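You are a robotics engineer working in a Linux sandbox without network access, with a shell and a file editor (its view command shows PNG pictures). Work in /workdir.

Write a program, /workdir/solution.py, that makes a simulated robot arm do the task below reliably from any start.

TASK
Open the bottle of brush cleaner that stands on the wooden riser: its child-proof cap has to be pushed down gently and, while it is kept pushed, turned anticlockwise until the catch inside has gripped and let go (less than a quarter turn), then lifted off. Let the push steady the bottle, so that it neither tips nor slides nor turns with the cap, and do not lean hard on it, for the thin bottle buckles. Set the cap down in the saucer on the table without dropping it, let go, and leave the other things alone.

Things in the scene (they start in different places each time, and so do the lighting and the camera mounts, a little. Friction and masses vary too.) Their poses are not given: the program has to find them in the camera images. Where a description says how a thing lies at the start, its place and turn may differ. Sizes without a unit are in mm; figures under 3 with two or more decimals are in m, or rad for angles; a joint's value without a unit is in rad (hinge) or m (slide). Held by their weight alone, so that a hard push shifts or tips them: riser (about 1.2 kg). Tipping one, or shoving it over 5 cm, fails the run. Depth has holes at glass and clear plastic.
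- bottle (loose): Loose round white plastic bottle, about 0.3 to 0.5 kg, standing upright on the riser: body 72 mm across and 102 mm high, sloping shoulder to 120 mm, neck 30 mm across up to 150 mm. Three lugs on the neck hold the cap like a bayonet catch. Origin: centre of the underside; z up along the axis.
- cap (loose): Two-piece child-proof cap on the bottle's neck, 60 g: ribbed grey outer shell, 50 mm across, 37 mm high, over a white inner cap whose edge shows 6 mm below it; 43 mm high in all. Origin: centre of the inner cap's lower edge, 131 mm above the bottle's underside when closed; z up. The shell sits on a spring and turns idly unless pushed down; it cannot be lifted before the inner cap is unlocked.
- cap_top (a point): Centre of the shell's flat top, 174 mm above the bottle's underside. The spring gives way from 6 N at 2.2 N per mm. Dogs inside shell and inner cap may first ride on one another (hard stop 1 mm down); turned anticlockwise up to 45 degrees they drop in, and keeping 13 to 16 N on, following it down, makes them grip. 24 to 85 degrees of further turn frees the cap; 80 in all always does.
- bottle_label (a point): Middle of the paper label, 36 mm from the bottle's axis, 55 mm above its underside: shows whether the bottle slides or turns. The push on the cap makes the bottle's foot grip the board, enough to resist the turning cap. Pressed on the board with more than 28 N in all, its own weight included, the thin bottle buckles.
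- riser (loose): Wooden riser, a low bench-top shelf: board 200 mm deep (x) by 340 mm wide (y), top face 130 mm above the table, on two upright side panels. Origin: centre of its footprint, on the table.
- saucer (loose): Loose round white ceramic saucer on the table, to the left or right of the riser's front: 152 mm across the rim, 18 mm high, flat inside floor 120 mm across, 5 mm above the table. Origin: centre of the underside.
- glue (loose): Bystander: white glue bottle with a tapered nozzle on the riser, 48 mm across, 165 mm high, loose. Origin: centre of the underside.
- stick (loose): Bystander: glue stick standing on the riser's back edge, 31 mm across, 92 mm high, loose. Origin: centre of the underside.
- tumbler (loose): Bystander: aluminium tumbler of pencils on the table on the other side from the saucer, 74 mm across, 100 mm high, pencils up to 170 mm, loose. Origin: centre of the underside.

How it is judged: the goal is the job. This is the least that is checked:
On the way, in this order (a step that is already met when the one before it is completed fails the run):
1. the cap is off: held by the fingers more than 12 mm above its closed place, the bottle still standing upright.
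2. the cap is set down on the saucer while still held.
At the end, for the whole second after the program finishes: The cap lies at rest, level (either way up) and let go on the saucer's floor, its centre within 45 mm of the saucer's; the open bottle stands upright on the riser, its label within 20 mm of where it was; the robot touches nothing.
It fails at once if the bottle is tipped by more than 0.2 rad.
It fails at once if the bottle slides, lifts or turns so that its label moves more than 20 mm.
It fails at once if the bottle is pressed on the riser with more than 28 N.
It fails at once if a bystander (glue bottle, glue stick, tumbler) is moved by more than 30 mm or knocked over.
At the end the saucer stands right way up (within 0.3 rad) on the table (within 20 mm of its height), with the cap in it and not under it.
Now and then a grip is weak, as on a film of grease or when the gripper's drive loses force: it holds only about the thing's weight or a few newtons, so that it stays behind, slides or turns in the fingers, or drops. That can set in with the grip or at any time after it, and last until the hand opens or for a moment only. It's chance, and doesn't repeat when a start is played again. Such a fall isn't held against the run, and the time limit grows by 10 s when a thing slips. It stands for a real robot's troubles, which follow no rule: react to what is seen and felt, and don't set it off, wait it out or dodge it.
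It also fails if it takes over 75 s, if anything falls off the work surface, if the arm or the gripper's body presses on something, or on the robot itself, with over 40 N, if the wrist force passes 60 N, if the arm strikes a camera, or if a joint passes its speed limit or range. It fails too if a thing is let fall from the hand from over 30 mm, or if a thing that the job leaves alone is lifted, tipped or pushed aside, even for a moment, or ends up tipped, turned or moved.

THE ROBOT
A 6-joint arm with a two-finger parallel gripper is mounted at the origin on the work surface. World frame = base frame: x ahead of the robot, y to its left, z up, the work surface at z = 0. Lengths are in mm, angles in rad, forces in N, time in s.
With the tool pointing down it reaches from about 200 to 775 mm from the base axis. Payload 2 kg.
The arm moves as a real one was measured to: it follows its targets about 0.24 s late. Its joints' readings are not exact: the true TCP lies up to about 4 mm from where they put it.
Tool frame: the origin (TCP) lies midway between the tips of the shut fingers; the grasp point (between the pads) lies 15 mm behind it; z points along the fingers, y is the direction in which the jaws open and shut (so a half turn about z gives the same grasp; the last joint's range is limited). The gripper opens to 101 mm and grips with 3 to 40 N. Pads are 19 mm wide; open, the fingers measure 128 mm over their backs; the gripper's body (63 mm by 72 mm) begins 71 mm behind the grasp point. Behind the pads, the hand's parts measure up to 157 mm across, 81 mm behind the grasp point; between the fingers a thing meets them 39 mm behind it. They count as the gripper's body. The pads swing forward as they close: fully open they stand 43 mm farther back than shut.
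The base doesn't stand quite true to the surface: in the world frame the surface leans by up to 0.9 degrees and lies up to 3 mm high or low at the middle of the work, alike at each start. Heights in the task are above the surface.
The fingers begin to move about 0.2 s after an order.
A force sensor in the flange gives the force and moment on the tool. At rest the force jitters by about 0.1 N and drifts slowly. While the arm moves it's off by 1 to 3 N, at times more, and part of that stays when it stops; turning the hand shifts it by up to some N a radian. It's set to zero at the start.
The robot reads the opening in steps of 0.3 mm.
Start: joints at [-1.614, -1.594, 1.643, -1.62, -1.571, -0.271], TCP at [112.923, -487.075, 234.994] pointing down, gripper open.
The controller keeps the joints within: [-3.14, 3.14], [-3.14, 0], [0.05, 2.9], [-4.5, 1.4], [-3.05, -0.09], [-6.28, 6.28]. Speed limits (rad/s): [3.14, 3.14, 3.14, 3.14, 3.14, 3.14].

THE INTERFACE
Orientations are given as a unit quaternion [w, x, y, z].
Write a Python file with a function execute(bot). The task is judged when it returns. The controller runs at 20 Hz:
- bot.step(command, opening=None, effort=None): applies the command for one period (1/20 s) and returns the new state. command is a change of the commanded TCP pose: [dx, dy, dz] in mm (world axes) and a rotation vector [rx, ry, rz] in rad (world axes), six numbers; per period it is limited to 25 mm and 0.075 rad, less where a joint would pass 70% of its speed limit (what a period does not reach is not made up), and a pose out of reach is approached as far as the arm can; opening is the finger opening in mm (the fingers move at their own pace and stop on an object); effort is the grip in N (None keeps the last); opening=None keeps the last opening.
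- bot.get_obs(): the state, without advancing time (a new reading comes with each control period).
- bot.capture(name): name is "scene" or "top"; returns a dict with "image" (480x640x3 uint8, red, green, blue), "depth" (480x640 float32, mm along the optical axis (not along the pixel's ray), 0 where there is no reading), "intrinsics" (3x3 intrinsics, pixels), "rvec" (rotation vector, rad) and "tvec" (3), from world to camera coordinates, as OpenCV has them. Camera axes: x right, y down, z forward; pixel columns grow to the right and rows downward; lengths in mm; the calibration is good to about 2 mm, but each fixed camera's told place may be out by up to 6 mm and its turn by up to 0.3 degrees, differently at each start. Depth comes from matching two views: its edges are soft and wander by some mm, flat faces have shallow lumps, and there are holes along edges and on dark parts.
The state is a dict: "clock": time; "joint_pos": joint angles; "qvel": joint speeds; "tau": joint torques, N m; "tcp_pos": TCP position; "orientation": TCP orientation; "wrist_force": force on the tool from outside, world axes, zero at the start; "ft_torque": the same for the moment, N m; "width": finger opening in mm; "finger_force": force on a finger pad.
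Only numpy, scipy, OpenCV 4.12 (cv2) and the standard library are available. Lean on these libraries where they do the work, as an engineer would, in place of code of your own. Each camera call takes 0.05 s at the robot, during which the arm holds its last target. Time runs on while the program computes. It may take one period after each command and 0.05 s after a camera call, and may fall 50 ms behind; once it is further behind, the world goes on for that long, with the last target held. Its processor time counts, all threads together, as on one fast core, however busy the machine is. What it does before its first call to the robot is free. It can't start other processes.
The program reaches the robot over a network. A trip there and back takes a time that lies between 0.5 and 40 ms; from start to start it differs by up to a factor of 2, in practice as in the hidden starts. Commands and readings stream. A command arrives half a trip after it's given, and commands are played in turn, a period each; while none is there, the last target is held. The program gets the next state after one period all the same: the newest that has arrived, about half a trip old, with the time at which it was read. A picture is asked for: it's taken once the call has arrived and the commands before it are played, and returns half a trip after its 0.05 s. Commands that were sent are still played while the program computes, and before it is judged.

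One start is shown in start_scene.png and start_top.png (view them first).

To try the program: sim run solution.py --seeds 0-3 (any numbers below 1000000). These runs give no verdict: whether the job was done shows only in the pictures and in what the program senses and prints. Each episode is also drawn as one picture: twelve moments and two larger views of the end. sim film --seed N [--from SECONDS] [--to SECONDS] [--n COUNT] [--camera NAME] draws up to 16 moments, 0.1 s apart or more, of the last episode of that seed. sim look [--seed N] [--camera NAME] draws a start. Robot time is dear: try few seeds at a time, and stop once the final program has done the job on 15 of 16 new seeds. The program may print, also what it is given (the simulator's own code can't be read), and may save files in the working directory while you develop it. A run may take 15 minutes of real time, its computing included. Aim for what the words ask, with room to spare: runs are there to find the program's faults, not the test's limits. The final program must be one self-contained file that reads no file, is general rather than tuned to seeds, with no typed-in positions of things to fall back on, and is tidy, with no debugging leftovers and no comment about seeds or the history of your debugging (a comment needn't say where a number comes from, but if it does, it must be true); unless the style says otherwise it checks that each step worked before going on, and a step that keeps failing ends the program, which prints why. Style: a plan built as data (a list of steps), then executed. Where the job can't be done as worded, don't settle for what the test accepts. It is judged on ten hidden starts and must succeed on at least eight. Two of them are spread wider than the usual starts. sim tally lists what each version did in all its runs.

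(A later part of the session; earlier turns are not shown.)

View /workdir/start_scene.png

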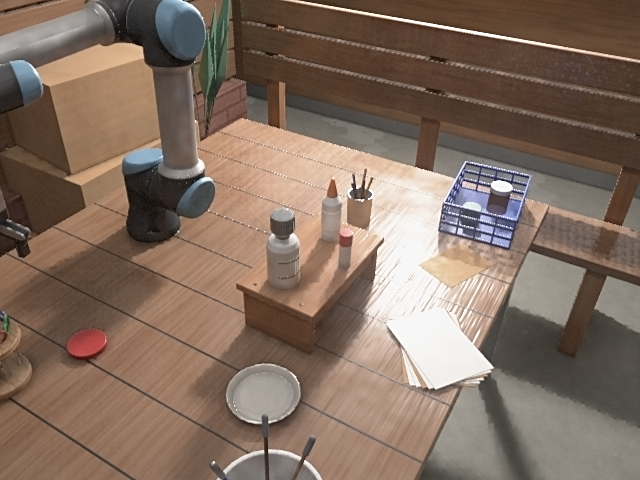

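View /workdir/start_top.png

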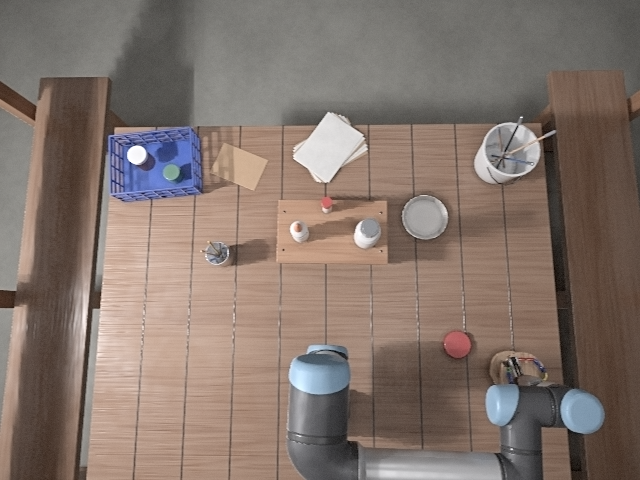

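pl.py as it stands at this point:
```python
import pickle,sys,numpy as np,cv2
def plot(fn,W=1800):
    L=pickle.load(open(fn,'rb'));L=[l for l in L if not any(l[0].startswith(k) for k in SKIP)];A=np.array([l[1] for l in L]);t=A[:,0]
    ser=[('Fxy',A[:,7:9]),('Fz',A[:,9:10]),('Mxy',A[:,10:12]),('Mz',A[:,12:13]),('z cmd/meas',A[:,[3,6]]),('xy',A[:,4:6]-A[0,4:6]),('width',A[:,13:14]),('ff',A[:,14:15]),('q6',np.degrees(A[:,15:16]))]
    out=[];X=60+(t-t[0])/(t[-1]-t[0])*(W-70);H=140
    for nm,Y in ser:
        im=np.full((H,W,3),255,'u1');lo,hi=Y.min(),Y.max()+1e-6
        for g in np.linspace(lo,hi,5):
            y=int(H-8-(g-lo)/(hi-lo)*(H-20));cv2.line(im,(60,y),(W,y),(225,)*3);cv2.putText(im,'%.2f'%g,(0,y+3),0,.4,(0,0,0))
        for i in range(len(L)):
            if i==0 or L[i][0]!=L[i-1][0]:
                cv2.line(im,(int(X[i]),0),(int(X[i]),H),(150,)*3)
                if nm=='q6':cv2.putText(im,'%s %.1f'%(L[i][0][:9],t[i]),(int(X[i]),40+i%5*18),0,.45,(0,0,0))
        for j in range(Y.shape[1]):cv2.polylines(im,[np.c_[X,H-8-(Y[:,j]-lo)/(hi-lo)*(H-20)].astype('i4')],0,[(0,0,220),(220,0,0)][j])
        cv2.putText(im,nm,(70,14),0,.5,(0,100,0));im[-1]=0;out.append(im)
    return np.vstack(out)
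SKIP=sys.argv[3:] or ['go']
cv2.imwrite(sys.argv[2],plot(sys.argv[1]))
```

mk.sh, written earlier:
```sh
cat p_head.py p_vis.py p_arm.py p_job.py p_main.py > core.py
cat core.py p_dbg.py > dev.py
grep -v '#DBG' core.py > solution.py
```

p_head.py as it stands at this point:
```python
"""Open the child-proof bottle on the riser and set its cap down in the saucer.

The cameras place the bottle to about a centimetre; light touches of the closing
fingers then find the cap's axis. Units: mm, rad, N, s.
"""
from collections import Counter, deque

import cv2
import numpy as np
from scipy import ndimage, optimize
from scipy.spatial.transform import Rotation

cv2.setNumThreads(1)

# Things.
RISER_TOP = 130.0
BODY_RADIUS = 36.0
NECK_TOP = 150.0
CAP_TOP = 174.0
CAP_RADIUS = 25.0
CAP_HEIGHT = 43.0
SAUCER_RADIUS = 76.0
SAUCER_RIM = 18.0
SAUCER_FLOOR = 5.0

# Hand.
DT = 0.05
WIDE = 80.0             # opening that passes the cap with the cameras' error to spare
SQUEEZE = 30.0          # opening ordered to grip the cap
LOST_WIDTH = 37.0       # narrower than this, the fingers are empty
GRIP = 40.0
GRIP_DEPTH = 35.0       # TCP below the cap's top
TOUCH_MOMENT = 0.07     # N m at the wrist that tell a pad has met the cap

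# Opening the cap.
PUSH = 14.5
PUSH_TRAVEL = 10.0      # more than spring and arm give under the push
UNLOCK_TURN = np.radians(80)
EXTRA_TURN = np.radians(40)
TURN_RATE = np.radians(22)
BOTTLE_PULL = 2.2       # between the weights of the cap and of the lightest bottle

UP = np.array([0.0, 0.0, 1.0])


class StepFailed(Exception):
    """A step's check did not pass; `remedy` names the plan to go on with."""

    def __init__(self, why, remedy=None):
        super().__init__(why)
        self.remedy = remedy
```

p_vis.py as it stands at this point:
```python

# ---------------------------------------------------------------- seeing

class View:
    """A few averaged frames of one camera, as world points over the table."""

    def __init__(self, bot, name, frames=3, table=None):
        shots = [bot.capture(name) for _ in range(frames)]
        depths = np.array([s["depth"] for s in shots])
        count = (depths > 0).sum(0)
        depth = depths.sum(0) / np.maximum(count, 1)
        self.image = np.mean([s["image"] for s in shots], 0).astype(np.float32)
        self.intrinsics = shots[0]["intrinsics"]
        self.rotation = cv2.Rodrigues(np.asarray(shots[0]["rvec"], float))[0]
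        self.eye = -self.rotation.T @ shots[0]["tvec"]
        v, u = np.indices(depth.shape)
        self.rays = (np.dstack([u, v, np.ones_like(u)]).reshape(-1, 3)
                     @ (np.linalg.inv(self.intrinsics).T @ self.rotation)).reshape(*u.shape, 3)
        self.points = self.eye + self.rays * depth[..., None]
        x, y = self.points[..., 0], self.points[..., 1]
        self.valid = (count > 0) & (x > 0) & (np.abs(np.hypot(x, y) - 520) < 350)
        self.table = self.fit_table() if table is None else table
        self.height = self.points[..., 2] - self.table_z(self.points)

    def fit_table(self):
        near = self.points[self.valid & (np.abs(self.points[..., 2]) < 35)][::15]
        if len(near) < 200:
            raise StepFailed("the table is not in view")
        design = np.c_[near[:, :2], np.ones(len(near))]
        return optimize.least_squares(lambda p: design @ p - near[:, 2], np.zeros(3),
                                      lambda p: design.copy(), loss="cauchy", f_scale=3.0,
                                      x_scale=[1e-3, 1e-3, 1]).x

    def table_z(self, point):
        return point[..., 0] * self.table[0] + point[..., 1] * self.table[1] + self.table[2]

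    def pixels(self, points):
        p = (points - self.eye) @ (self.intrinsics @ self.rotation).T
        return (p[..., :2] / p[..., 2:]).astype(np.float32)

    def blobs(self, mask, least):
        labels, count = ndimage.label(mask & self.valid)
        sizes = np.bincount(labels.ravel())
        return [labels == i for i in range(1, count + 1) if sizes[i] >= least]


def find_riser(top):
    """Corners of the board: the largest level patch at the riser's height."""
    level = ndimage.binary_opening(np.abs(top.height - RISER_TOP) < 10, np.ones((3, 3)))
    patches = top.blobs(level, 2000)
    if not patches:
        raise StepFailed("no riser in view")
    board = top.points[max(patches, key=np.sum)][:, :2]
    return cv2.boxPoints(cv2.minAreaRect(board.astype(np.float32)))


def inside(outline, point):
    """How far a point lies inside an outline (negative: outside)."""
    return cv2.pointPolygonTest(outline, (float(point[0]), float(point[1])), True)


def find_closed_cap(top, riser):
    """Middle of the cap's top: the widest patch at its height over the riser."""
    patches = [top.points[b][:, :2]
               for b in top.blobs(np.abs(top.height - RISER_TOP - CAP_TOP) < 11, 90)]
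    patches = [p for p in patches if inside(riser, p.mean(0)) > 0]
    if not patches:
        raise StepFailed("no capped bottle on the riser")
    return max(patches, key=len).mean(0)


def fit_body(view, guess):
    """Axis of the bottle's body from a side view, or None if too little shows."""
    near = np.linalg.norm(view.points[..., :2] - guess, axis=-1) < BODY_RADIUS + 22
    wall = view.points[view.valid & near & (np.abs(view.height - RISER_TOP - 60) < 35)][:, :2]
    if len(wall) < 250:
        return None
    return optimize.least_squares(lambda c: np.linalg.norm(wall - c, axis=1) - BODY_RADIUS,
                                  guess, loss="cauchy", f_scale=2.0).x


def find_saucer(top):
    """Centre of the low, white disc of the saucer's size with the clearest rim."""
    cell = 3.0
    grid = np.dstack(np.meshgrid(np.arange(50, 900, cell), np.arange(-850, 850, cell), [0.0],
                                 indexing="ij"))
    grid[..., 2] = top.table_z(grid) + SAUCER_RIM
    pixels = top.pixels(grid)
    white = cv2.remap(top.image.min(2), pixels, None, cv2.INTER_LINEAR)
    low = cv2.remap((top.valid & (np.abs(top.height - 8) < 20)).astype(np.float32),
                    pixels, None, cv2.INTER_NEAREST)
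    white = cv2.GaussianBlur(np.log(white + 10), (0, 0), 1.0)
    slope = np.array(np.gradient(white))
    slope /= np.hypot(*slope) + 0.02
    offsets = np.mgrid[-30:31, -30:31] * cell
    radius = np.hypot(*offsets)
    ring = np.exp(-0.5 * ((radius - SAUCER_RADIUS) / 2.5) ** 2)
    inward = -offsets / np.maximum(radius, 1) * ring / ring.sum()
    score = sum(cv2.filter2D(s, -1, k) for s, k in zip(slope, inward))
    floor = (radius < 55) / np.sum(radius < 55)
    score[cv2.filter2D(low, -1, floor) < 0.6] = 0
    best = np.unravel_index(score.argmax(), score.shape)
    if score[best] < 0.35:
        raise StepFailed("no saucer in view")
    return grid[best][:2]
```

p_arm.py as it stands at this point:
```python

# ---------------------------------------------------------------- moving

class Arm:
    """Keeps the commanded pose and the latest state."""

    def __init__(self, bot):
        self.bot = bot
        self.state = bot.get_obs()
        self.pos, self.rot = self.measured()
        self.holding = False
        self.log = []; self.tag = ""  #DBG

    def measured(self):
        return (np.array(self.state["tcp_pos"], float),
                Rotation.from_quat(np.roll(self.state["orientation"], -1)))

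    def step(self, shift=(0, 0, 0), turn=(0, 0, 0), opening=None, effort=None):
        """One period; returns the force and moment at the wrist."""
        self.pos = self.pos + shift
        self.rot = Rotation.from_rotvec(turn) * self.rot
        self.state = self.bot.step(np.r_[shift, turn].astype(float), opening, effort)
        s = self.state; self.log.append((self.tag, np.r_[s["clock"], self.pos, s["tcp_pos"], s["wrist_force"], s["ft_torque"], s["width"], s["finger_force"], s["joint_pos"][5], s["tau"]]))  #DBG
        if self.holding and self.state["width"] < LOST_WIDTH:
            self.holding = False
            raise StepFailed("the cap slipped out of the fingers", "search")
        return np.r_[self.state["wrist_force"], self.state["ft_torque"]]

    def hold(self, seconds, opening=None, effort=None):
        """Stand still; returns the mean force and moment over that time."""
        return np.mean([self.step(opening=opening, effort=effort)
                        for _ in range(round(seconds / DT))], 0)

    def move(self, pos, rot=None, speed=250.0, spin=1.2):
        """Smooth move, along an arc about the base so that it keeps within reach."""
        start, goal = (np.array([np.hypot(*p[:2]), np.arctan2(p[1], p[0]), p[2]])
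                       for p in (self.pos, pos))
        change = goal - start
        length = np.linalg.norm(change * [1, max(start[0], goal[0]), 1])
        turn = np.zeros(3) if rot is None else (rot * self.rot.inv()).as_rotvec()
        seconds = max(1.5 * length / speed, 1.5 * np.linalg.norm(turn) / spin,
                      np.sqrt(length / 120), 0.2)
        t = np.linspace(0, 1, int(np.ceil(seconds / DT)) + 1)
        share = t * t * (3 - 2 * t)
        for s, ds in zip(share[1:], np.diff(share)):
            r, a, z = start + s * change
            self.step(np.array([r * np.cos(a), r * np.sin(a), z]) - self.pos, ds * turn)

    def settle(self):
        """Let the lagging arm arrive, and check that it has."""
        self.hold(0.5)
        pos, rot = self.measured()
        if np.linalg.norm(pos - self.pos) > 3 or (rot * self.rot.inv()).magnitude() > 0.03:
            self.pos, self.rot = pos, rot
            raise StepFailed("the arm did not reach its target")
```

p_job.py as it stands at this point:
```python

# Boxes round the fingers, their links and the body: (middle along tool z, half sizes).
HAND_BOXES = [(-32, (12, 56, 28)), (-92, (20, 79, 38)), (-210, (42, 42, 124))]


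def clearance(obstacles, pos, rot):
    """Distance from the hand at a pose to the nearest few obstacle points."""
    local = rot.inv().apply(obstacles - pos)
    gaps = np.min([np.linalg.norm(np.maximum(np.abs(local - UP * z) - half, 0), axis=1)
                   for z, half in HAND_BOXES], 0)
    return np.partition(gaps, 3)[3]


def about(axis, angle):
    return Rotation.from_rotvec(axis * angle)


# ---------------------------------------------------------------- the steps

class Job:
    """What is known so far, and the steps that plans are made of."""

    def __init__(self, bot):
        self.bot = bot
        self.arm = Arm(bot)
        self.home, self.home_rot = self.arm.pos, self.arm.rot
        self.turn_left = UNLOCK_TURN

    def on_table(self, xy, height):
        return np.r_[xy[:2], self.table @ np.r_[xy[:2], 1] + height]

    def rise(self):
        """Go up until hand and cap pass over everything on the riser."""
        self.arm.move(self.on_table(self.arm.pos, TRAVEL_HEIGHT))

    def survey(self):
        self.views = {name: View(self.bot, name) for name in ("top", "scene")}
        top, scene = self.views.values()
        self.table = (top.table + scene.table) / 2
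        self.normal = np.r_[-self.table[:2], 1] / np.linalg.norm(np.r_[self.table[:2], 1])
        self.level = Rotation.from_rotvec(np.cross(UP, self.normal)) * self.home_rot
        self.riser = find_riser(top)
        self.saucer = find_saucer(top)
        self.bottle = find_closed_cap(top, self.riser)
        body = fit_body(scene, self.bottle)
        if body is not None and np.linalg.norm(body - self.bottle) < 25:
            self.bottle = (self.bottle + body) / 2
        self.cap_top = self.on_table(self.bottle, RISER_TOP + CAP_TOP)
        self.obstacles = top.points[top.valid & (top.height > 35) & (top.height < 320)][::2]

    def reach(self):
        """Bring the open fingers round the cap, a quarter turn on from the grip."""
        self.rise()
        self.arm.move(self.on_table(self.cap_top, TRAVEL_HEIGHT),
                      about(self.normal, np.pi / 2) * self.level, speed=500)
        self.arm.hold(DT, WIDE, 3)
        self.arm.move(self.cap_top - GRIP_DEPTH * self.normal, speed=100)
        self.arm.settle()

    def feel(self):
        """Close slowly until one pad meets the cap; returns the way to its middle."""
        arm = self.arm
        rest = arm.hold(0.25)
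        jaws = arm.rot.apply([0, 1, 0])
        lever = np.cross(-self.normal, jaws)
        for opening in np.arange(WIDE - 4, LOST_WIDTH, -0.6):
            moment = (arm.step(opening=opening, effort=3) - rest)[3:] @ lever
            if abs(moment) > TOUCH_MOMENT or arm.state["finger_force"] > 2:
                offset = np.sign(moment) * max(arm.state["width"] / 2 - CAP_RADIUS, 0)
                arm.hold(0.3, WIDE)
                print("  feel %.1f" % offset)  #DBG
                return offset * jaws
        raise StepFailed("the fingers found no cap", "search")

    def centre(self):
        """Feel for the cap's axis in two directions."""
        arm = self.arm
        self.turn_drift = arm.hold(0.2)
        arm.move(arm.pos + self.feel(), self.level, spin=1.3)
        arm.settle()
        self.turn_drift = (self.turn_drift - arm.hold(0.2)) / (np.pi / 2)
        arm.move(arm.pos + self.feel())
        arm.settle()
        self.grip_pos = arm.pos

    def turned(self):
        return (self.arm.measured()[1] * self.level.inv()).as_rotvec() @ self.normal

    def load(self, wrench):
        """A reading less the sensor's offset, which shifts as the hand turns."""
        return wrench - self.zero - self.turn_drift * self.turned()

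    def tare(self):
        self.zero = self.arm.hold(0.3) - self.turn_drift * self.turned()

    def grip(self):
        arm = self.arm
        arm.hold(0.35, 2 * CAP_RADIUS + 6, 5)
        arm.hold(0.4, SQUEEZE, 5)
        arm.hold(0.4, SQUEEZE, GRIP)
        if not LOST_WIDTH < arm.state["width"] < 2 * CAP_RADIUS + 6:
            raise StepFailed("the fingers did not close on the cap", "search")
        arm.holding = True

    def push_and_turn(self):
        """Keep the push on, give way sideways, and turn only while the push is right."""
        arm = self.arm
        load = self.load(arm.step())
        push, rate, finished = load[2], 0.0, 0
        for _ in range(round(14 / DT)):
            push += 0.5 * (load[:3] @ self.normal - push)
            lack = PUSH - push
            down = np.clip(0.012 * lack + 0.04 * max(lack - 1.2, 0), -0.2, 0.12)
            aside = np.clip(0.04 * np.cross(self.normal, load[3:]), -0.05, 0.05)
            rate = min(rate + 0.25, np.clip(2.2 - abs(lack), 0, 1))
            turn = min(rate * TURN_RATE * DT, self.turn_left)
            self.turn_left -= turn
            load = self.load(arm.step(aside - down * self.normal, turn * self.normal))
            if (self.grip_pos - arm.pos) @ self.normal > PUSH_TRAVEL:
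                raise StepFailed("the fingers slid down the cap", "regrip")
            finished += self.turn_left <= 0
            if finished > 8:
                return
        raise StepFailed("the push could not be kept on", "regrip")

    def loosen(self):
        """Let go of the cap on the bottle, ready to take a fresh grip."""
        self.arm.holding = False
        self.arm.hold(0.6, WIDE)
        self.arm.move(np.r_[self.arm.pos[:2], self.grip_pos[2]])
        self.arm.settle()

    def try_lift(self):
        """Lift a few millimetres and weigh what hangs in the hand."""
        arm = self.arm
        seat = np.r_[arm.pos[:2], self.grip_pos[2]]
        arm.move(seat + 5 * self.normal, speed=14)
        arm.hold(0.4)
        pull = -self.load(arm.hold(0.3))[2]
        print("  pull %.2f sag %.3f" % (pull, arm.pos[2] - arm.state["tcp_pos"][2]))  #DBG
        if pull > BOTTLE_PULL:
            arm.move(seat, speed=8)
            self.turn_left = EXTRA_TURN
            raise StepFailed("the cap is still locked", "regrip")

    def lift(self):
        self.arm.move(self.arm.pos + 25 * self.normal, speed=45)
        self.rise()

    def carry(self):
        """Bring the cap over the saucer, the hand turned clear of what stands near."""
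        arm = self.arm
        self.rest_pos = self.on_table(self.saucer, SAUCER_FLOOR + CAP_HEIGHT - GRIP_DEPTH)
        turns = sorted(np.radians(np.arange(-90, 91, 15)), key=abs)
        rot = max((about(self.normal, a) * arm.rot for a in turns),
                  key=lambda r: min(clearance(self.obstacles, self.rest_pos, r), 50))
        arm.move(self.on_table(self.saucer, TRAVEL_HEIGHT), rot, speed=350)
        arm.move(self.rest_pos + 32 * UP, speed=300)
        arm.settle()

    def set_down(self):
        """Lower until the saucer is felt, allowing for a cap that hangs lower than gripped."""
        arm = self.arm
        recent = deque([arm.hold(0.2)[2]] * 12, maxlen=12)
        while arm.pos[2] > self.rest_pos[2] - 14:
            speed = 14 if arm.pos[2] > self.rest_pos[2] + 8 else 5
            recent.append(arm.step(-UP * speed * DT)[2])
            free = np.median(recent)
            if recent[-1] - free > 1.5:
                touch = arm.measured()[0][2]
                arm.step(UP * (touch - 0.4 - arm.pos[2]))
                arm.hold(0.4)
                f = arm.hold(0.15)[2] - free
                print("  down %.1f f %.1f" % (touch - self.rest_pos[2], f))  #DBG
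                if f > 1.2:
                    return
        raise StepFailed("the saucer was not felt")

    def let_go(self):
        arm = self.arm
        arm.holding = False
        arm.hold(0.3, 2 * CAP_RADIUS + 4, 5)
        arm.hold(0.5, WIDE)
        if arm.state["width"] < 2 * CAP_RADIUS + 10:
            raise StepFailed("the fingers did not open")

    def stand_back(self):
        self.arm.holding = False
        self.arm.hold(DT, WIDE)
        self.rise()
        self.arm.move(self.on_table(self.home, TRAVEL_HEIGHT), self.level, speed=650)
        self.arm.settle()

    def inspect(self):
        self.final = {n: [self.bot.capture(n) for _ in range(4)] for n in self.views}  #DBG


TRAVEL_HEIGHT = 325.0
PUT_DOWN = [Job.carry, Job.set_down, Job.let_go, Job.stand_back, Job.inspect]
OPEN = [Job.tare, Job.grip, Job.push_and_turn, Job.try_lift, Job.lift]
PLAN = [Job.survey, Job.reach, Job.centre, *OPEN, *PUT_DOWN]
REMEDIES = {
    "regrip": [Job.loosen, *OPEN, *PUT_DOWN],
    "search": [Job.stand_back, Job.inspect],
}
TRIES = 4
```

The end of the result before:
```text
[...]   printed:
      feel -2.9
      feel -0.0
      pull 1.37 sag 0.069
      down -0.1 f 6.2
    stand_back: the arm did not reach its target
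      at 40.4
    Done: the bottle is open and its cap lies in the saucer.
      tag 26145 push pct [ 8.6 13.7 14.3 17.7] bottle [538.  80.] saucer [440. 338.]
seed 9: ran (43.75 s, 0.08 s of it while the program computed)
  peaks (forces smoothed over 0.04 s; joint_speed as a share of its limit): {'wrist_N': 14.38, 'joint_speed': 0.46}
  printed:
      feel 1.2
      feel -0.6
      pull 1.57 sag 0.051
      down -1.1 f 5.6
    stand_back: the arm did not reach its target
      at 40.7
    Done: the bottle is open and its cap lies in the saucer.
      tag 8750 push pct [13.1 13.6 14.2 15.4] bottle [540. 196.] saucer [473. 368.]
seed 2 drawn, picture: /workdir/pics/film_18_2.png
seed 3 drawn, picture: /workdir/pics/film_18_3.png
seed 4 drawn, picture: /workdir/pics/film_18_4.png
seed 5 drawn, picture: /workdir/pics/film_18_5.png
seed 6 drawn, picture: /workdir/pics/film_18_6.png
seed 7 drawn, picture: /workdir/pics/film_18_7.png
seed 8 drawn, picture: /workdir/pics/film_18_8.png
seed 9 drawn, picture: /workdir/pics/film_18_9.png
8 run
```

```bash
cd /workdir; python3 pl.py data/log_11191.pkl l0.png reach lift carry set_down let_go stand_back
python3 - <<'E'
import pickle,numpy as np,glob
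for f in glob.glob('data/log_*'):
    L=pickle.load(open(f,'rb'));A=np.array([l[1] for l in L]);T=[l[0] for l in L]
    a=T.index('grip');p=T.index('try_lift');b=T.index('lift');r=np.sqrt(A[a,4]**2+A[a,5]**2-134**2)
    d=lambda i:(A[i-6:i]-A[a-6:a]).mean(0)
    print(f,'r %.0f'%r,'push F %.1f tau %.2f sag %.2f'%(d(p)[9],d(p)[17]/r*1e3,d(p)[6]-d(p)[3]),'| hang F %.2f tau %.2f sag %.3f'%(d(b)[9],d(b)[17]/r*1e3,d(b)[6]-d(b)[3]))
print([(t,round(A[T.index(t),0],1)) for t in dict.fromkeys(T)])
E
```

View /workdir/l0.png

View /workdir/pics/film_18_7.png

```text
data/log_14564.pkl r 610 push F 15.0 tau 14.53 sag 1.57 | hang F -0.51 tau -0.43 sag -0.085
data/log_28503.pkl r 595 push F 14.6 tau 14.35 sag 1.51 | hang F -1.00 tau -0.51 sag -0.083
data/log_8536.pkl r 634 push F 14.3 tau 14.32 sag 1.62 | hang F -1.50 tau -0.78 sag -0.088
data/log_8750.pkl r 560 push F 14.3 tau 14.40 sag 1.43 | hang F -1.47 tau -0.72 sag -0.082
data/log_36543.pkl r 600 push F 14.8 tau 14.40 sag 1.55 | hang F -0.93 tau -0.50 sag -0.083
data/log_11191.pkl r 494 push F 14.7 tau 14.88 sag 1.33 | hang F -1.45 tau -0.50 sag -0.075
data/log_21664.pkl r 624 push F 14.2 tau 14.19 sag 1.59 | hang F -1.06 tau -0.51 sag -0.089
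data/log_26145.pkl r 527 push F 14.9 tau 14.57 sag 1.38 | hang F -1.09 tau -0.52 sag -0.081
[('reach', np.float64(0.6)), ('centre', np.float64(5.5)), ('tare', np.float64(14.5)), ('grip', np.float64(14.8)), ('push_and_turn', np.float64(15.9)), ('try_lift', np.float64(23.0)), ('lift', np.float64(24.8)), ('carry', np.float64(26.2)), ('set_down', np.float64(29.8)), ('let_go', np.float64(34.1)), ('stand_back', np.float64(34.9))]
```

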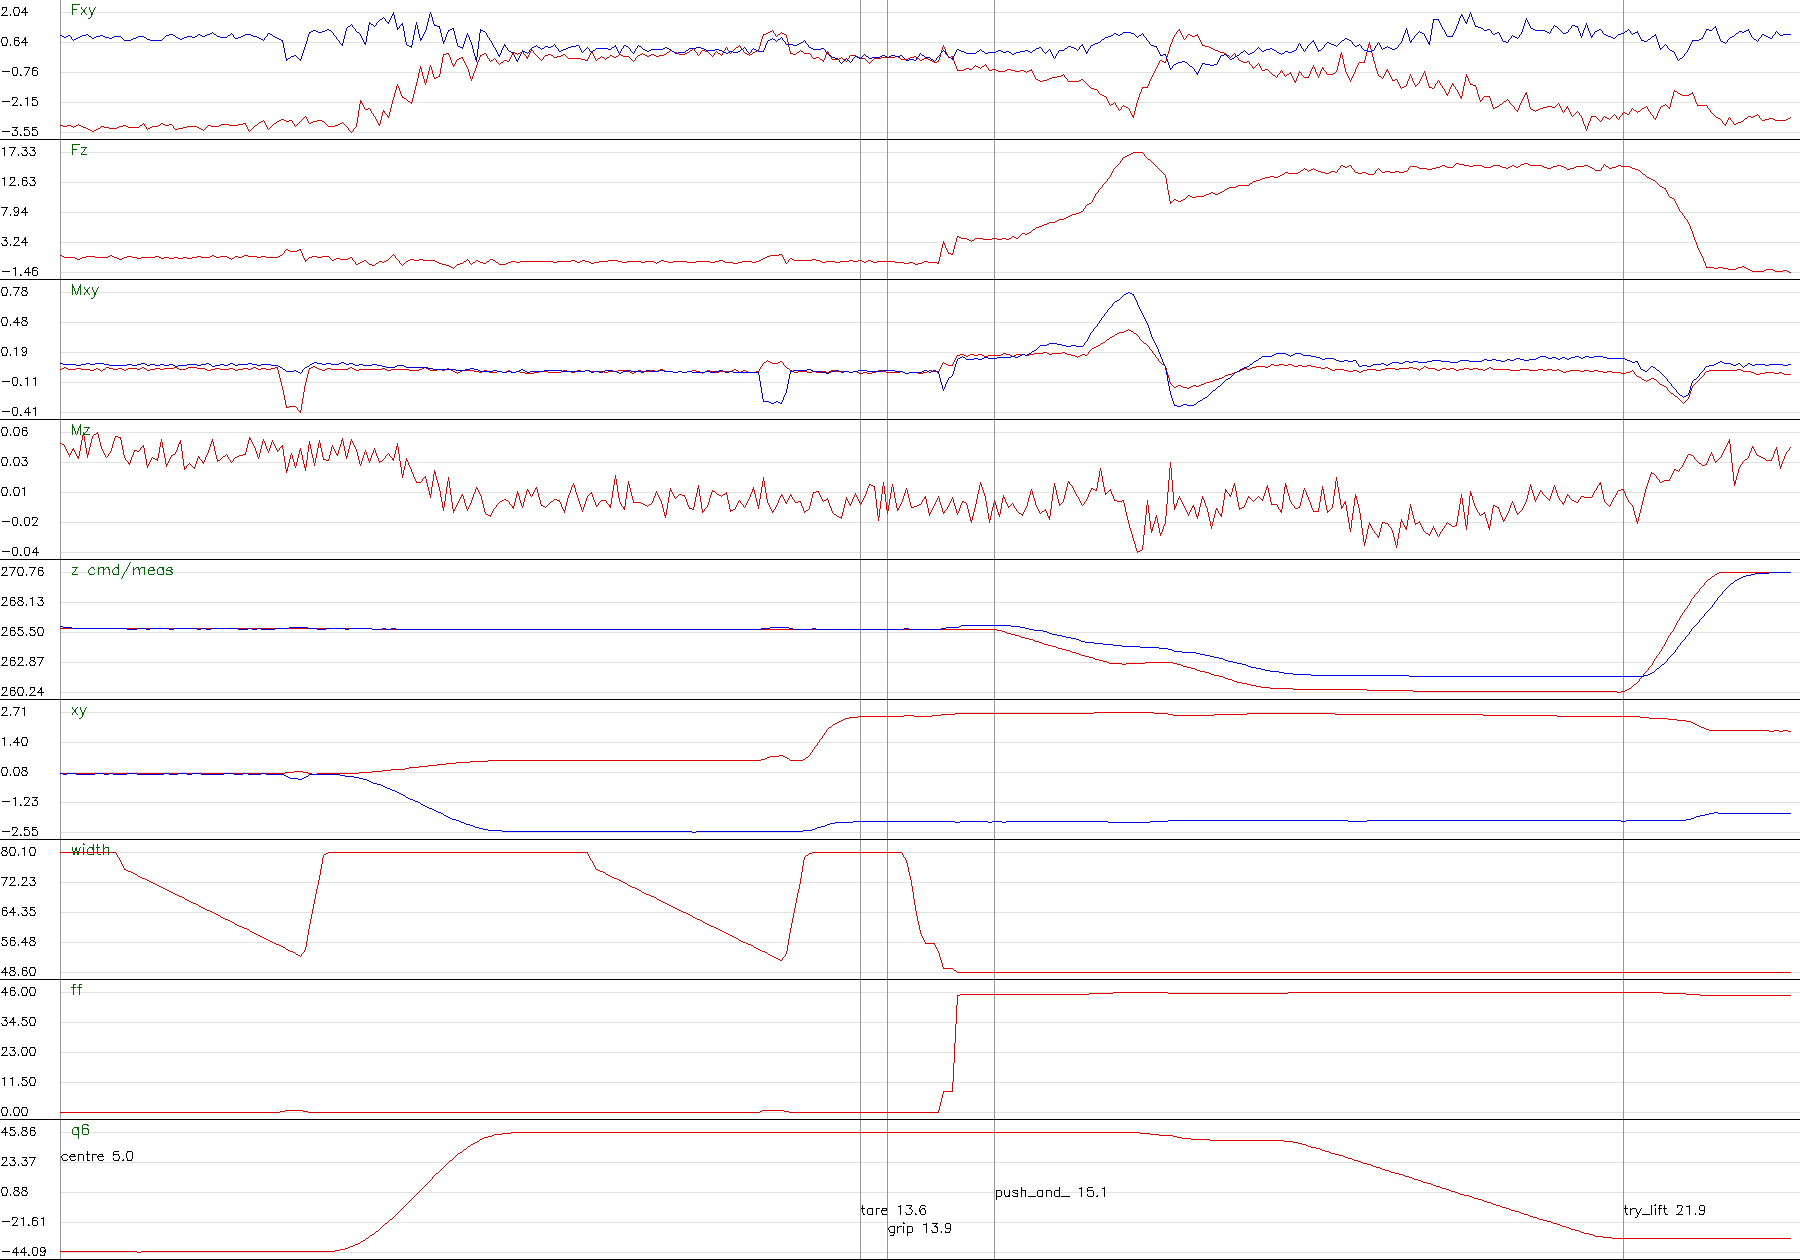

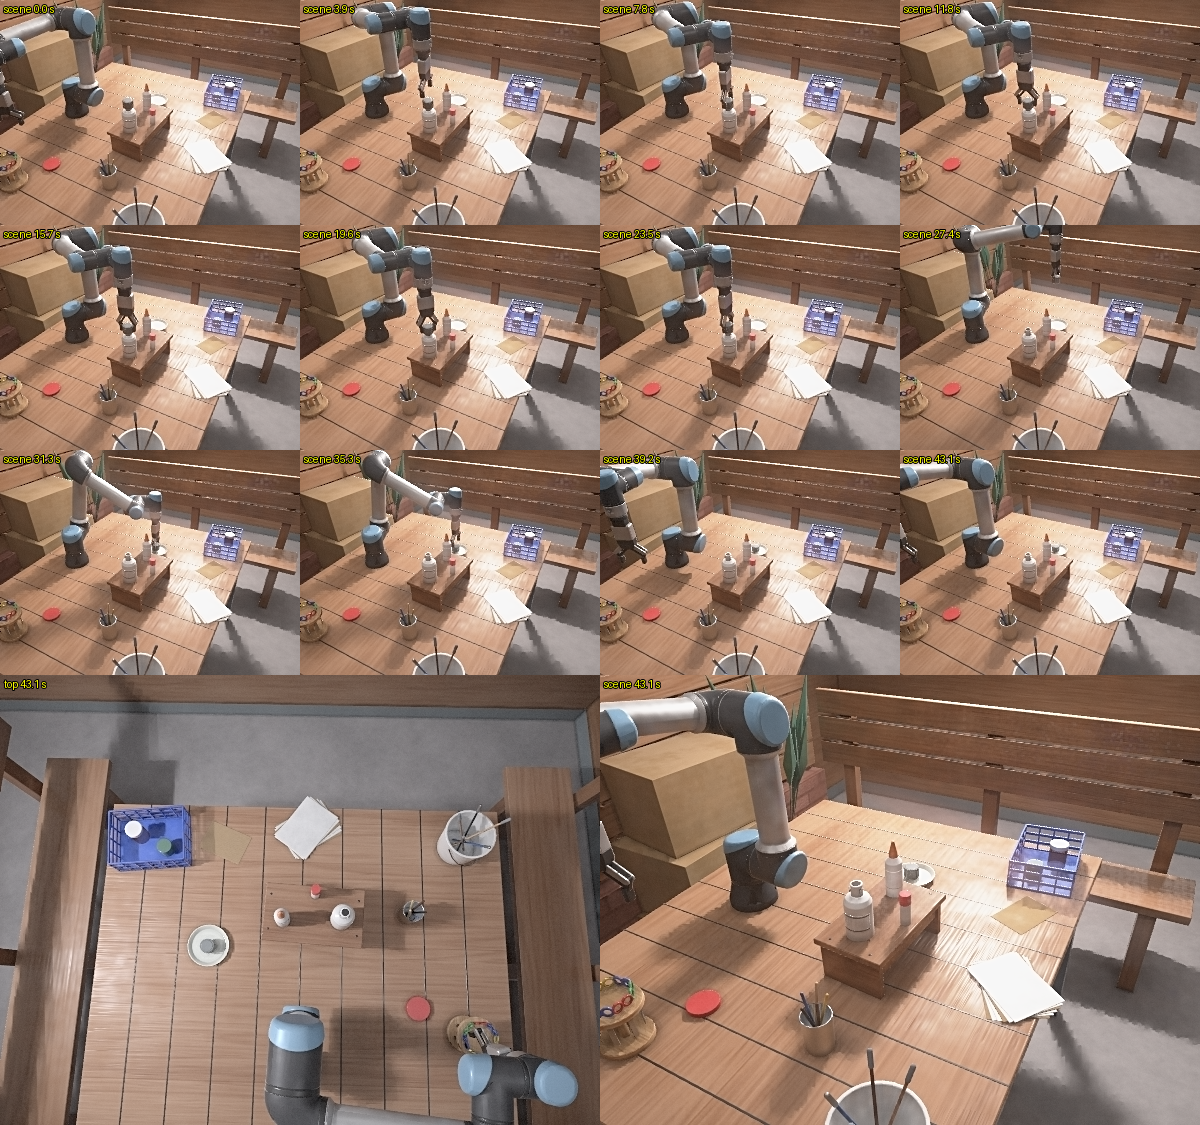

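```bash
cd /workdir; python3 - <<'E'
def sub(fn,*pairs):
    s=open(fn).read()
    for a,b in pairs:
        assert a in s,(fn,a)
        s=s.replace(a,b)
    open(fn,'w').write(s)
sub('p_head.py',('NECK_TOP = 150.0\n',''),('np.radians(40)','np.radians(55)'),
('''
# Opening''','''TRAVEL_HEIGHT = 330.0   # TCP over the table at which a held cap clears everything
TRAVEL_SPEED = 450.0

# Opening'''),
('''
UP = np''','''
# Standing up a cap that lies on its side: the hand leans out, grips, and leans in.
LEAN_OUT = np.radians(35)
LEAN_IN = np.radians(45)

UP = np'''))
sub('p_vis.py',('''    floor = (radius < 55) / np.sum(radius < 55)
    score[cv2.filter2D(low, -1, floor) < 0.6] = 0''','''    disc = (radius < SAUCER_RADIUS) / np.sum(radius < SAUCER_RADIUS)
    score[cv2.filter2D(low, -1, disc) < 0.5] = 0'''),('< 0.35','< 0.42'),
('''def find_closed_cap(top, riser):
    """Middle of the cap's top: the widest patch at its height over the riser."""
    patches = [top.points[b][:, :2]
               for b in top.blobs(np.abs(top.height - RISER_TOP - CAP_TOP) < 11, 90)]
    patches = [p for p in patches if inside(riser, p.mean(0)) > 0]
    if not patches:
        raise StepFailed("no capped bottle on the riser")
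    return max(patches, key=len).mean(0)
''','''def find_cap_on_bottle(top, riser):
    """Middle and height of the widest patch at the cap's height over the riser, or None."""
    patches = [b for b in top.blobs(np.abs(top.height - RISER_TOP - CAP_TOP - 7) < 18, 90)
               if inside(riser, top.points[b].mean(0)) > 0]
    if not patches:
        return None
    cap = max(patches, key=np.sum)
    return top.points[cap][:, :2].mean(0), np.median(top.height[cap])


def find_loose_cap(now, before):
    """Middle and height of the top of what has newly appeared low in a view, or None."""
    risen = before.valid & (now.height - before.height > 15) & (now.height < RISER_TOP + 65)
    found = []
    for blob in now.blobs(ndimage.binary_opening(risen & (now.height > 15)), 50):
        height = np.percentile(now.height[blob], 85)
        crown = now.points[blob & (now.height > height - 15)][:, :2].astype(np.float32)
        middle, radius = cv2.minEnclosingCircle(crown)
        if 14 < radius < 48:
            found.append((len(crown), (crown.mean(0) + middle) / 2, height))
    return max(found, key=lambda f: f[0])[1:] if found else None
'''))
sub('p_arm.py',('spin=1.2):','spin=1.3, guard=np.inf):'),
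('''        """Smooth move, along an arc about the base so that it keeps within reach."""
''','''        """Smooth move along an arc about the base; backs off if pushed up by `guard` N."""
'''),
('''        for s, ds in''','''        free = self.state["wrist_force"][2]
        for s, ds in'''),
('''            self.step(np.array([r * np.cos(a), r * np.sin(a), z]) - self.pos, ds * turn)
''','''            wrench = self.step(np.array([r * np.cos(a), r * np.sin(a), z]) - self.pos, ds * turn)
            if wrench[2] - free > guard:
                self.step(15 * UP)
                raise StepFailed("the hand met something on the way down", "search")
'''))
s=open('p_job.py').read()
head=s[:s.index('    def survey')].replace('''        self.turn_left = UNLOCK_TURN
''','''        self.turn_left = UNLOCK_TURN
        self.placed = False
''').replace('TRAVEL_HEIGHT))','TRAVEL_HEIGHT), speed=TRAVEL_SPEED)')
open('p_job.py','w').write(head+'''    def travel(self, place, rot=None):
        self.rise()
        self.arm.move(self.on_table(place, TRAVEL_HEIGHT), rot, speed=TRAVEL_SPEED)

    def roomiest(self, pos, obstacles):
        """The least turned upright hand that has room at a place."""
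        turns = sorted(np.radians(np.arange(-90, 91, 15)), key=abs)
        near = obstacles[np.argsort(np.linalg.norm((obstacles - pos)[:, :2], axis=1))[:3000]]
        return max((about(self.normal, a) * self.arm.rot for a in turns),
                   key=lambda rot: min(clearance(near, pos, rot), 50))

    def jaws_along(self, direction):
        """The upright hand, nearest its starting turn, that opens along a direction."""
        jaws = self.level.apply([0, 1, 0])
        angle = np.arctan2(np.cross(jaws, direction)[2], jaws @ direction)
        return about(self.normal, (angle + np.pi / 2) % np.pi - np.pi / 2) * self.level

    def in_saucer(self):
        """Where the TCP is when the held cap stands in the saucer."""
        return self.on_table(self.saucer + self.camera_error,
                             SAUCER_FLOOR + CAP_HEIGHT - GRIP_DEPTH)

    def load(self, wrench):
        """A reading less the sensor's offset, which shifts as the hand turns."""
        turned = (self.arm.measured()[1] * self.zero_rot.inv()).as_rotvec() @ self.normal
        return wrench - self.zero - self.turn_drift * turned

    def weigh(self):
        """Shoulder torque as a weight at the hand; it drifts less than the wrist sensor."""
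        torques = []
        for _ in range(6):
            self.arm.step()
            torques.append(self.arm.state["tau"][1])
        swing = self.arm.state["joint_pos"][0]
        return -1000 * np.mean(torques) / (self.arm.pos[:2] @ [np.cos(swing), np.sin(swing)])

    def feel(self):
        """Close slowly until one pad meets the cap; returns the way to its middle."""
        arm = self.arm
        rest = arm.hold(0.25)
        jaws = arm.rot.apply([0, 1, 0])
        lever = np.cross(-self.normal, jaws)
        for opening in np.arange(WIDE - 4, LOST_WIDTH, -0.6):
            moment = (arm.step(opening=opening, effort=3) - rest)[3:] @ lever
            if abs(moment) > TOUCH_MOMENT or arm.state["finger_force"] > 2:
                offset = np.sign(moment) * max(arm.state["width"] / 2 - CAP_RADIUS, 0)
                arm.hold(0.3, WIDE)
                print("  feel %.1f" % offset, end="")  #DBG
                return offset * jaws
        raise StepFailed("the fingers found no cap", "search")

    # Opening the bottle.

    def survey(self):
        self.views = {name: View(self.bot, name) for name in ("top", "scene")}
        top, scene = self.views.values()
        self.table = (top.table + scene.table) / 2
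        self.normal = np.r_[-self.table[:2], 1] / np.linalg.norm(np.r_[self.table[:2], 1])
        self.level = Rotation.from_rotvec(np.cross(UP, self.normal)) * self.home_rot
        self.riser = find_riser(top)
        self.saucer = find_saucer(top)
        cap = find_cap_on_bottle(top, self.riser)
        if cap is None:
            raise StepFailed("no capped bottle on the riser")
        self.bottle = cap[0]
        body = fit_body(scene, self.bottle)
        agreed = body is not None and np.linalg.norm(body - self.bottle) < 25
        self.camera_error = (body - self.bottle) / 2 if agreed else np.zeros(2)
        self.cap_top = self.on_table(self.bottle + self.camera_error, RISER_TOP + CAP_TOP)
        self.obstacles = top.points[top.valid & (top.height > 35) & (top.height < 320)][::2]

    def reach(self):
        """Bring the open fingers round the cap, a quarter turn on from the grip."""
        self.travel(self.cap_top, about(self.normal, np.pi / 2) * self.level)
        self.arm.hold(DT, WIDE, 3)
        self.arm.move(self.cap_top - GRIP_DEPTH * self.normal, speed=70, guard=10)
        self.arm.settle()

    def centre(self):
        """Feel for the cap's axis in two directions."""
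        arm = self.arm
        turned = arm.hold(0.2)
        arm.move(arm.pos + self.feel(), self.level)
        arm.settle()
        self.turn_drift = (turned - arm.hold(0.2)) / (np.pi / 2)
        arm.move(arm.pos + self.feel())
        arm.settle()
        self.grip_pos = arm.pos

    def tare(self):
        self.zero, self.zero_rot = self.arm.hold(0.25), self.arm.rot
        self.empty_weight = self.weigh()

    def grip(self):
        arm = self.arm
        arm.hold(0.35, 2 * CAP_RADIUS + 6, 5)
        arm.hold(0.4, SQUEEZE, 5)
        arm.hold(0.4, SQUEEZE, GRIP)
        print("  width %.1f" % arm.state["width"], end="")  #DBG
        if not LOST_WIDTH < arm.state["width"] < WIDE - 10:
            raise StepFailed("the fingers did not close on the cap", "search")
        arm.holding, self.placed = True, False

    def push_and_turn(self):
        """Keep the push on, give way sideways, and turn only while the push is right."""
        if self.turn_left <= 0:
            return
        arm = self.arm
        load = self.load(arm.step())
        push, rate, fastest, finished = load[2], 0.0, 0.07, 0
        for _ in range(round(14 / DT)):
            push += 0.5 * (load[:3] @ self.normal - push)
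            lack = PUSH - push
            # The first push may meet the dogs' hard stop; after that only the spring gives.
            if lack < 1:
                fastest = 0.14
            down = np.clip(0.012 * lack + 0.04 * max(lack - 1.2, 0), -0.2, fastest)
            aside = np.clip(0.04 * np.cross(self.normal, load[3:]), -0.05, 0.05)
            rate = min(rate + 0.25, np.clip(2 * (1.6 - abs(lack)), 0, 1))
            turn = min(rate * TURN_RATE * DT, self.turn_left)
            self.turn_left -= turn
            load = self.load(arm.step(aside - down * self.normal, turn * self.normal))
            if (self.grip_pos - arm.pos) @ self.normal > PUSH_TRAVEL:
                raise StepFailed("the fingers slid down the cap", "regrip")
            finished += self.turn_left <= 0
            if finished * DT > 0.4:
                return
        raise StepFailed("the push could not be kept on", "regrip")

    def loosen(self):
        """Let go of the cap on the bottle, ready to take a fresh grip."""
        self.let_go()
        self.arm.move(np.r_[self.arm.pos[:2], self.grip_pos[2]])
        self.arm.settle()

    def try_lift(self):
        """Lift a few millimetres and weigh what hangs in the hand."""
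        arm = self.arm
        seat = np.r_[arm.pos[:2], self.grip_pos[2]]
        arm.move(seat + 5 * self.normal, speed=14)
        arm.hold(0.4)
        print("  pull %.2f" % (self.weigh() - self.empty_weight), end="")  #DBG
        if self.weigh() - self.empty_weight > BOTTLE_PULL:
            arm.move(seat, speed=8)
            arm.hold(0.3)
            self.turn_left = EXTRA_TURN
            raise StepFailed("the cap is still locked", "regrip")

    def lift(self):
        self.arm.move(self.arm.pos + 25 * self.normal, speed=45)

    # Putting the cap down.

    def carry(self):
        place = self.in_saucer()
        self.travel(place, self.roomiest(place, self.obstacles))
        self.arm.move(place + 32 * UP, speed=300)
        self.arm.settle()
        self.touch_height = place[2]

    def set_down(self):
        """Lower until the saucer is felt, or the cap must have slid up in the fingers."""
        arm = self.arm
        recent = deque([arm.hold(0.2)[2]] * 12, maxlen=12)
        while arm.pos[2] > self.touch_height - 10:
            speed = 12 if arm.pos[2] > self.touch_height + 8 else 5
            recent.append(arm.step(-UP * speed * DT)[2])
            free = np.median(recent)
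            if recent[-1] - free > 1.5:
                arm.step(UP * (arm.measured()[0][2] - 0.3 - arm.pos[2]))
                arm.hold(0.4)
                if arm.hold(0.15)[2] - free > 1.2:
                    break
        print("  down %.1f" % (arm.pos[2] - self.touch_height), end="")  #DBG
        self.placed = True

    def let_go(self):
        arm = self.arm
        arm.holding = False
        arm.hold(0.3, arm.state["width"] + 5, 5)
        arm.hold(0.5, WIDE)
        if arm.state["width"] < 2 * CAP_RADIUS + 10:
            raise StepFailed("the fingers did not open")

    def stand_back(self):
        self.arm.hold(DT, WIDE)
        self.travel(self.home, self.jaws_along(self.arm.rot.apply([0, 1, 0])))
        self.arm.settle()

    def inspect(self):
        """Look for the cap: passes only if it was set down and the bottle still stands."""
        top = View(self.bot, "top", table=self.views["top"].table)
        cap = find_cap_on_bottle(top, self.riser)
        if cap is not None:
            self.cap_top = self.on_table(cap[0] + self.camera_error, cap[1])
            raise StepFailed("the cap is on the bottle", "reopen")
        around = np.linalg.norm(top.points[..., :2] - self.bottle, axis=-1) < BODY_RADIUS
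        if np.sum(around & top.valid & (top.height > RISER_TOP + 90)) < 150:
            raise StepFailed("the bottle no longer stands in its place")
        self.saucer = find_saucer(top)
        cap = find_loose_cap(top, self.views["top"]) or find_loose_cap(
            View(self.bot, "scene", table=self.views["scene"].table), self.views["scene"])
        if cap is None:
            raise StepFailed("the cap is nowhere to be seen")
        self.cap_seen, height = cap
        print("  cap", (cap[0] - self.saucer).round(1), "h %.1f" % height)  #DBG
        if not (self.placed and np.linalg.norm(self.cap_seen - self.saucer) < 36
                and height < SAUCER_FLOOR + CAP_HEIGHT + 7):
            raise StepFailed("the cap is not properly set down in the saucer", "fetch")

    # Recovering a fallen cap.

    def fetch(self):
        """Bring the open fingers round the cap where it has come to lie."""
        on_riser = inside(self.riser, self.cap_seen) > 0
        on_saucer = np.linalg.norm(self.cap_seen - self.saucer) < SAUCER_RADIUS
        ground = RISER_TOP if on_riser else SAUCER_FLOOR if on_saucer else 0.0
        place = self.on_table(self.cap_seen + self.camera_error, ground + CAP_HEIGHT - GRIP_DEPTH)
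        rim = [self.on_table(self.saucer + SAUCER_RADIUS * np.array([np.cos(a), np.sin(a)]),
                             SAUCER_RIM) for a in np.arange(0, 2 * np.pi, 0.05)]
        rot = self.roomiest(place, np.r_[self.obstacles, rim])
        if not 230 < np.hypot(*place[:2]) < 760 or clearance(self.obstacles, place, rot) < 3:
            raise StepFailed("the cap lies where the hand cannot get at it", "search")
        self.travel(place, rot)
        self.arm.move(place + 45 * UP, speed=350)
        self.arm.move(place, speed=45, guard=10)
        self.arm.settle()

    def check_level(self):
        """A level cap is equally wide both ways; one on its side is narrower end to end."""
        arm = self.arm
        end_to_end = CAP_HEIGHT / 2 + CAP_RADIUS - 1
        if arm.state["width"] > end_to_end:
            self.let_go()
            arm.move(self.in_saucer(), self.jaws_along(arm.rot.apply([1, 0, 0])))
            arm.hold(0.2)
            self.grip()
            self.placed = True
        if arm.state["width"] < end_to_end:
            raise StepFailed("the cap lies on its side", "stand up")

    def line_up(self):
        """Turn the cap, held by its ends, to point roughly at the base, with room to lean."""
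        place = self.in_saucer()
        inward = -np.r_[place[:2], 0] / np.hypot(*place[:2])

        def room(hinge):
            return min(30, *(clearance(self.obstacles, place,
                                       about(hinge, lean) * self.jaws_along(hinge))
                             for lean in (-LEAN_OUT, LEAN_IN)))

        self.hinge = max((about(UP, a).apply(np.cross(UP, inward))
                          for a in np.radians([0, -20, 20, -40, 40])), key=room)
        self.touch_height = self.arm.pos[2]
        self.arm.move(self.arm.pos + 4 * UP)
        self.arm.move(self.arm.pos, self.jaws_along(np.cross(UP, self.hinge)))
        self.arm.settle()

    def lean(self, angle, height):
        """Lean the hand about the hinge, the pads' middle at a height in the saucer."""
        rot = about(self.hinge, angle) * self.jaws_along(self.hinge)
        middle = self.on_table(self.in_saucer(), SAUCER_FLOOR + height)
        self.arm.move(middle + rot.apply([0, 0, PAD_BEHIND]), rot)

    def lean_out(self):
        self.lean(0, CAP_RADIUS + 2)
        self.lean(-LEAN_OUT, CAP_RADIUS + 2)
        self.arm.settle()

    def lean_in(self):
        self.lean(-LEAN_OUT, CAP_RADIUS + 20)
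        self.lean(LEAN_IN, CAP_RADIUS + 15)
        self.arm.settle()
        self.touch_height = self.arm.pos[2] - 15


# ---------------------------------------------------------------- the plan

OPEN = [Job.tare, Job.grip, Job.push_and_turn, Job.try_lift, Job.lift]
DELIVER = [Job.carry, Job.set_down]
FINISH = [Job.let_go, Job.stand_back, Job.inspect]
PLAN = [Job.survey, Job.reach, Job.centre, *OPEN, *DELIVER, *FINISH]

# What replaces the rest of the plan when a step fails; without a remedy it is repeated.
REMEDIES = {
    "regrip": [Job.loosen, *OPEN, *DELIVER, *FINISH],
    "search": [Job.stand_back, Job.inspect],
    "reopen": [Job.reach, Job.centre, *OPEN, *DELIVER, *FINISH],
    "fetch": [Job.fetch, Job.grip, *DELIVER, Job.check_level, *FINISH],
    "stand up": [Job.line_up, Job.set_down, Job.let_go, Job.lean_out, Job.grip, Job.lean_in,
                 Job.set_down, *FINISH],
}
TRIES = 4

''')
sub('p_head.py',('TOUCH_MOMENT','PAD_BEHIND = 22.0       # middle of the pads behind the TCP, open as wide as the cap\nTOUCH_MOMENT'))
sub('p_job.py',('self.jaws_along(self.arm.rot.apply([0, 1, 0])))','self.level)'))
E
cat > p_inj.py <<'E'

# fault injection (development only)
_step = Arm.step
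ST = dict(n=0, on=0, done=False, mode=None)
def step(self, shift=(0,0,0), turn=(0,0,0), opening=None, effort=None):
    if ST['mode'] is None:
        ST['mode'] = MODES[int(abs(JOB.saucer[1]))%1000] if isinstance(MODES, dict) else MODES[int(abs(JOB.bottle[0])*100) % len(MODES)]; print('MODE', ST['mode'])
        if ST['mode'][0] == 'short': JOB.turn_left = np.radians(18)
    kind, tag, n = ST['mode']
    if self.tag == tag and not ST['done']:
        ST['n'] += 1
        if ST['n'] == n:
            ST['done'] = True; opening = 50.3 if kind == 'weak' else 54; ST['on'] = 14 if kind == 'drop' else 0
    elif ST['on']:
        ST['on'] -= 1
        if not ST['on']: opening = SQUEEZE
    return _step(self, shift, turn, opening, effort)
Arm.step = step
E
sh mk.sh; (cat dev.py p_inj.py; echo "MODES={389:('weak','push_and_turn',100),415:('short','',0),299:('drop','lift',8),304:('drop','carry',25),452:('drop','carry',55),335:('drop','carry',48)}") > inj.py; sim run inj.py --seeds 2-7
```

```text
seed 2: ran (68.19 s, 0.06 s of it while the program computed)
  peaks (forces smoothed over 0.04 s; joint_speed as a share of its limit): {'wrist_N': 15.74, 'joint_speed': 0.39}
  printed:
    MODE ('weak', 'push_and_turn', 100)
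      feel 2.3  feel -2.6  width 48.6push_and_turn: the fingers slid down the cap
      at 23.2
      width 48.6  pull 3.91try_lift: the cap is still locked
      at 36.4
      width 48.6  pull 0.60  down -2.5  cap [0.8 0.2] h 48.1
    Done: the bottle is open and its cap lies in the saucer.
      tag 14564 push pct [ 0.2 13.1 13.9 15.6] bottle [622. -27.] saucer [488. 389.]
seed 3: ran (53.6 s, 0.14 s of it while the program computed)
  peaks (forces smoothed over 0.04 s; joint_speed as a share of its limit): {'wrist_N': 15.25, 'joint_speed': 0.39}
  printed:
    MODE ('short', '', 0)
      feel -1.4  feel -4.4  width 48.6  pull 5.00try_lift: the cap is still locked
      at 24.1
      width 48.6  pull 0.60  down -2.0  cap [ 0.2 -0.9] h 47.4
    Done: the bottle is open and its cap lies in the saucer.
      tag 28503 push pct [ 8.6 13.4 14.1 15.2] bottle [604. -27.] saucer [ 542. -415.]
seed 4: ran (65.82 s, 0.12 s of it while the program computed)
  peaks (forces smoothed over 0.04 s; joint_speed as a share of its limit): {'wrist_N': 14.15, 'joint_speed': 0.39}
  printed:
    MODE ('drop', 'lift', 8)
      feel 1.4  feel -5.3  width 48.6  pull 0.93carry: the cap slipped out of the fingers
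      at 27.4
    inspect: the cap is on the bottle
      at 30.7
      feel 0.8  feel -6.5  width 48.6  pull 0.62  down -0.8  cap [-3.6 -1.8] h 47.0
    Done: the bottle is open and its cap lies in the saucer.
      tag 8536 push pct [13.6 14.1 14.3 15. ] bottle [ 621. -160.] saucer [608. 299.]
seed 5: ran (36.77 s, 0.31 s of it while the program computed)
  peaks (forces smoothed over 0.04 s; joint_speed as a share of its limit): {'wrist_N': 14.46, 'joint_speed': 0.39}
  printed:
    MODE ('drop', 'carry', 25)
      feel -1.5  feel -3.6  width 48.6  pull 0.60carry: the cap slipped out of the fingers
      at 30.2
    inspect: the cap is nowhere to be seen
      at 33.0
    inspect: the cap is nowhere to be seen
      at 33.0
    inspect: the cap is nowhere to be seen
      at 33.0
    inspect: the cap is nowhere to be seen
      at 33.0
    Giving up: inspect failed 4 times.
      tag 21664 push pct [13.2 13.9 14.2 15.2] bottle [626. 100.] saucer [ 494. -301.]
seed 6: ran (70.13 s, 0.13 s of it while the program computed)
  peaks (forces smoothed over 0.04 s; joint_speed as a share of its limit): {'wrist_N': 14.4, 'joint_speed': 0.39}
  printed:
    MODE ('drop', 'carry', 55)
      feel -1.7  feel -5.3  width 48.6  pull 0.56carry: the cap slipped out of the fingers
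      at 31.5
      cap [ 8.7 15.2] h 48.5
    inspect: the cap is not properly set down in the saucer
      at 38.2
      width 48.6  down 0.2  width 48.6  cap [-4.2 -5.1] h 50.0
    Done: the bottle is open and its cap lies in the saucer.
      tag 36543 push pct [13.2 13.9 14.2 15. ] bottle [585. 169.] saucer [479. 452.]
seed 7: ran (64.65 s, 0.17 s of it while the program computed)
  peaks (forces smoothed over 0.04 s; joint_speed as a share of its limit): {'wrist_N': 15.46, 'joint_speed': 0.39}
  printed:
    MODE ('drop', 'carry', 48)
      feel 2.6  feel -2.0  width 48.6  pull 0.63carry: the cap slipped out of the fingers
      at 29.6
      cap [-1.4 12.3] h 48.8
    inspect: the cap is not properly set down in the saucer
      at 34.9
      width 48.6  down 0.2  width 48.6  cap [-5.9 -1. ] h 47.9
    Done: the bottle is open and its cap lies in the saucer.
      tag 11191 push pct [ 9.5 14.  14.4 15.3] bottle [ 491. -139.] saucer [401. 335.]
seed 2 drawn, picture: /workdir/pics/film_24_2.png
seed 3 drawn, picture: /workdir/pics/film_24_3.png
seed 4 drawn, picture: /workdir/pics/film_24_4.png
seed 5 drawn, picture: /workdir/pics/film_24_5.png
seed 6 drawn, picture: /workdir/pics/film_24_6.png
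seed 7 drawn, picture: /workdir/pics/film_24_7.png
6 run
```

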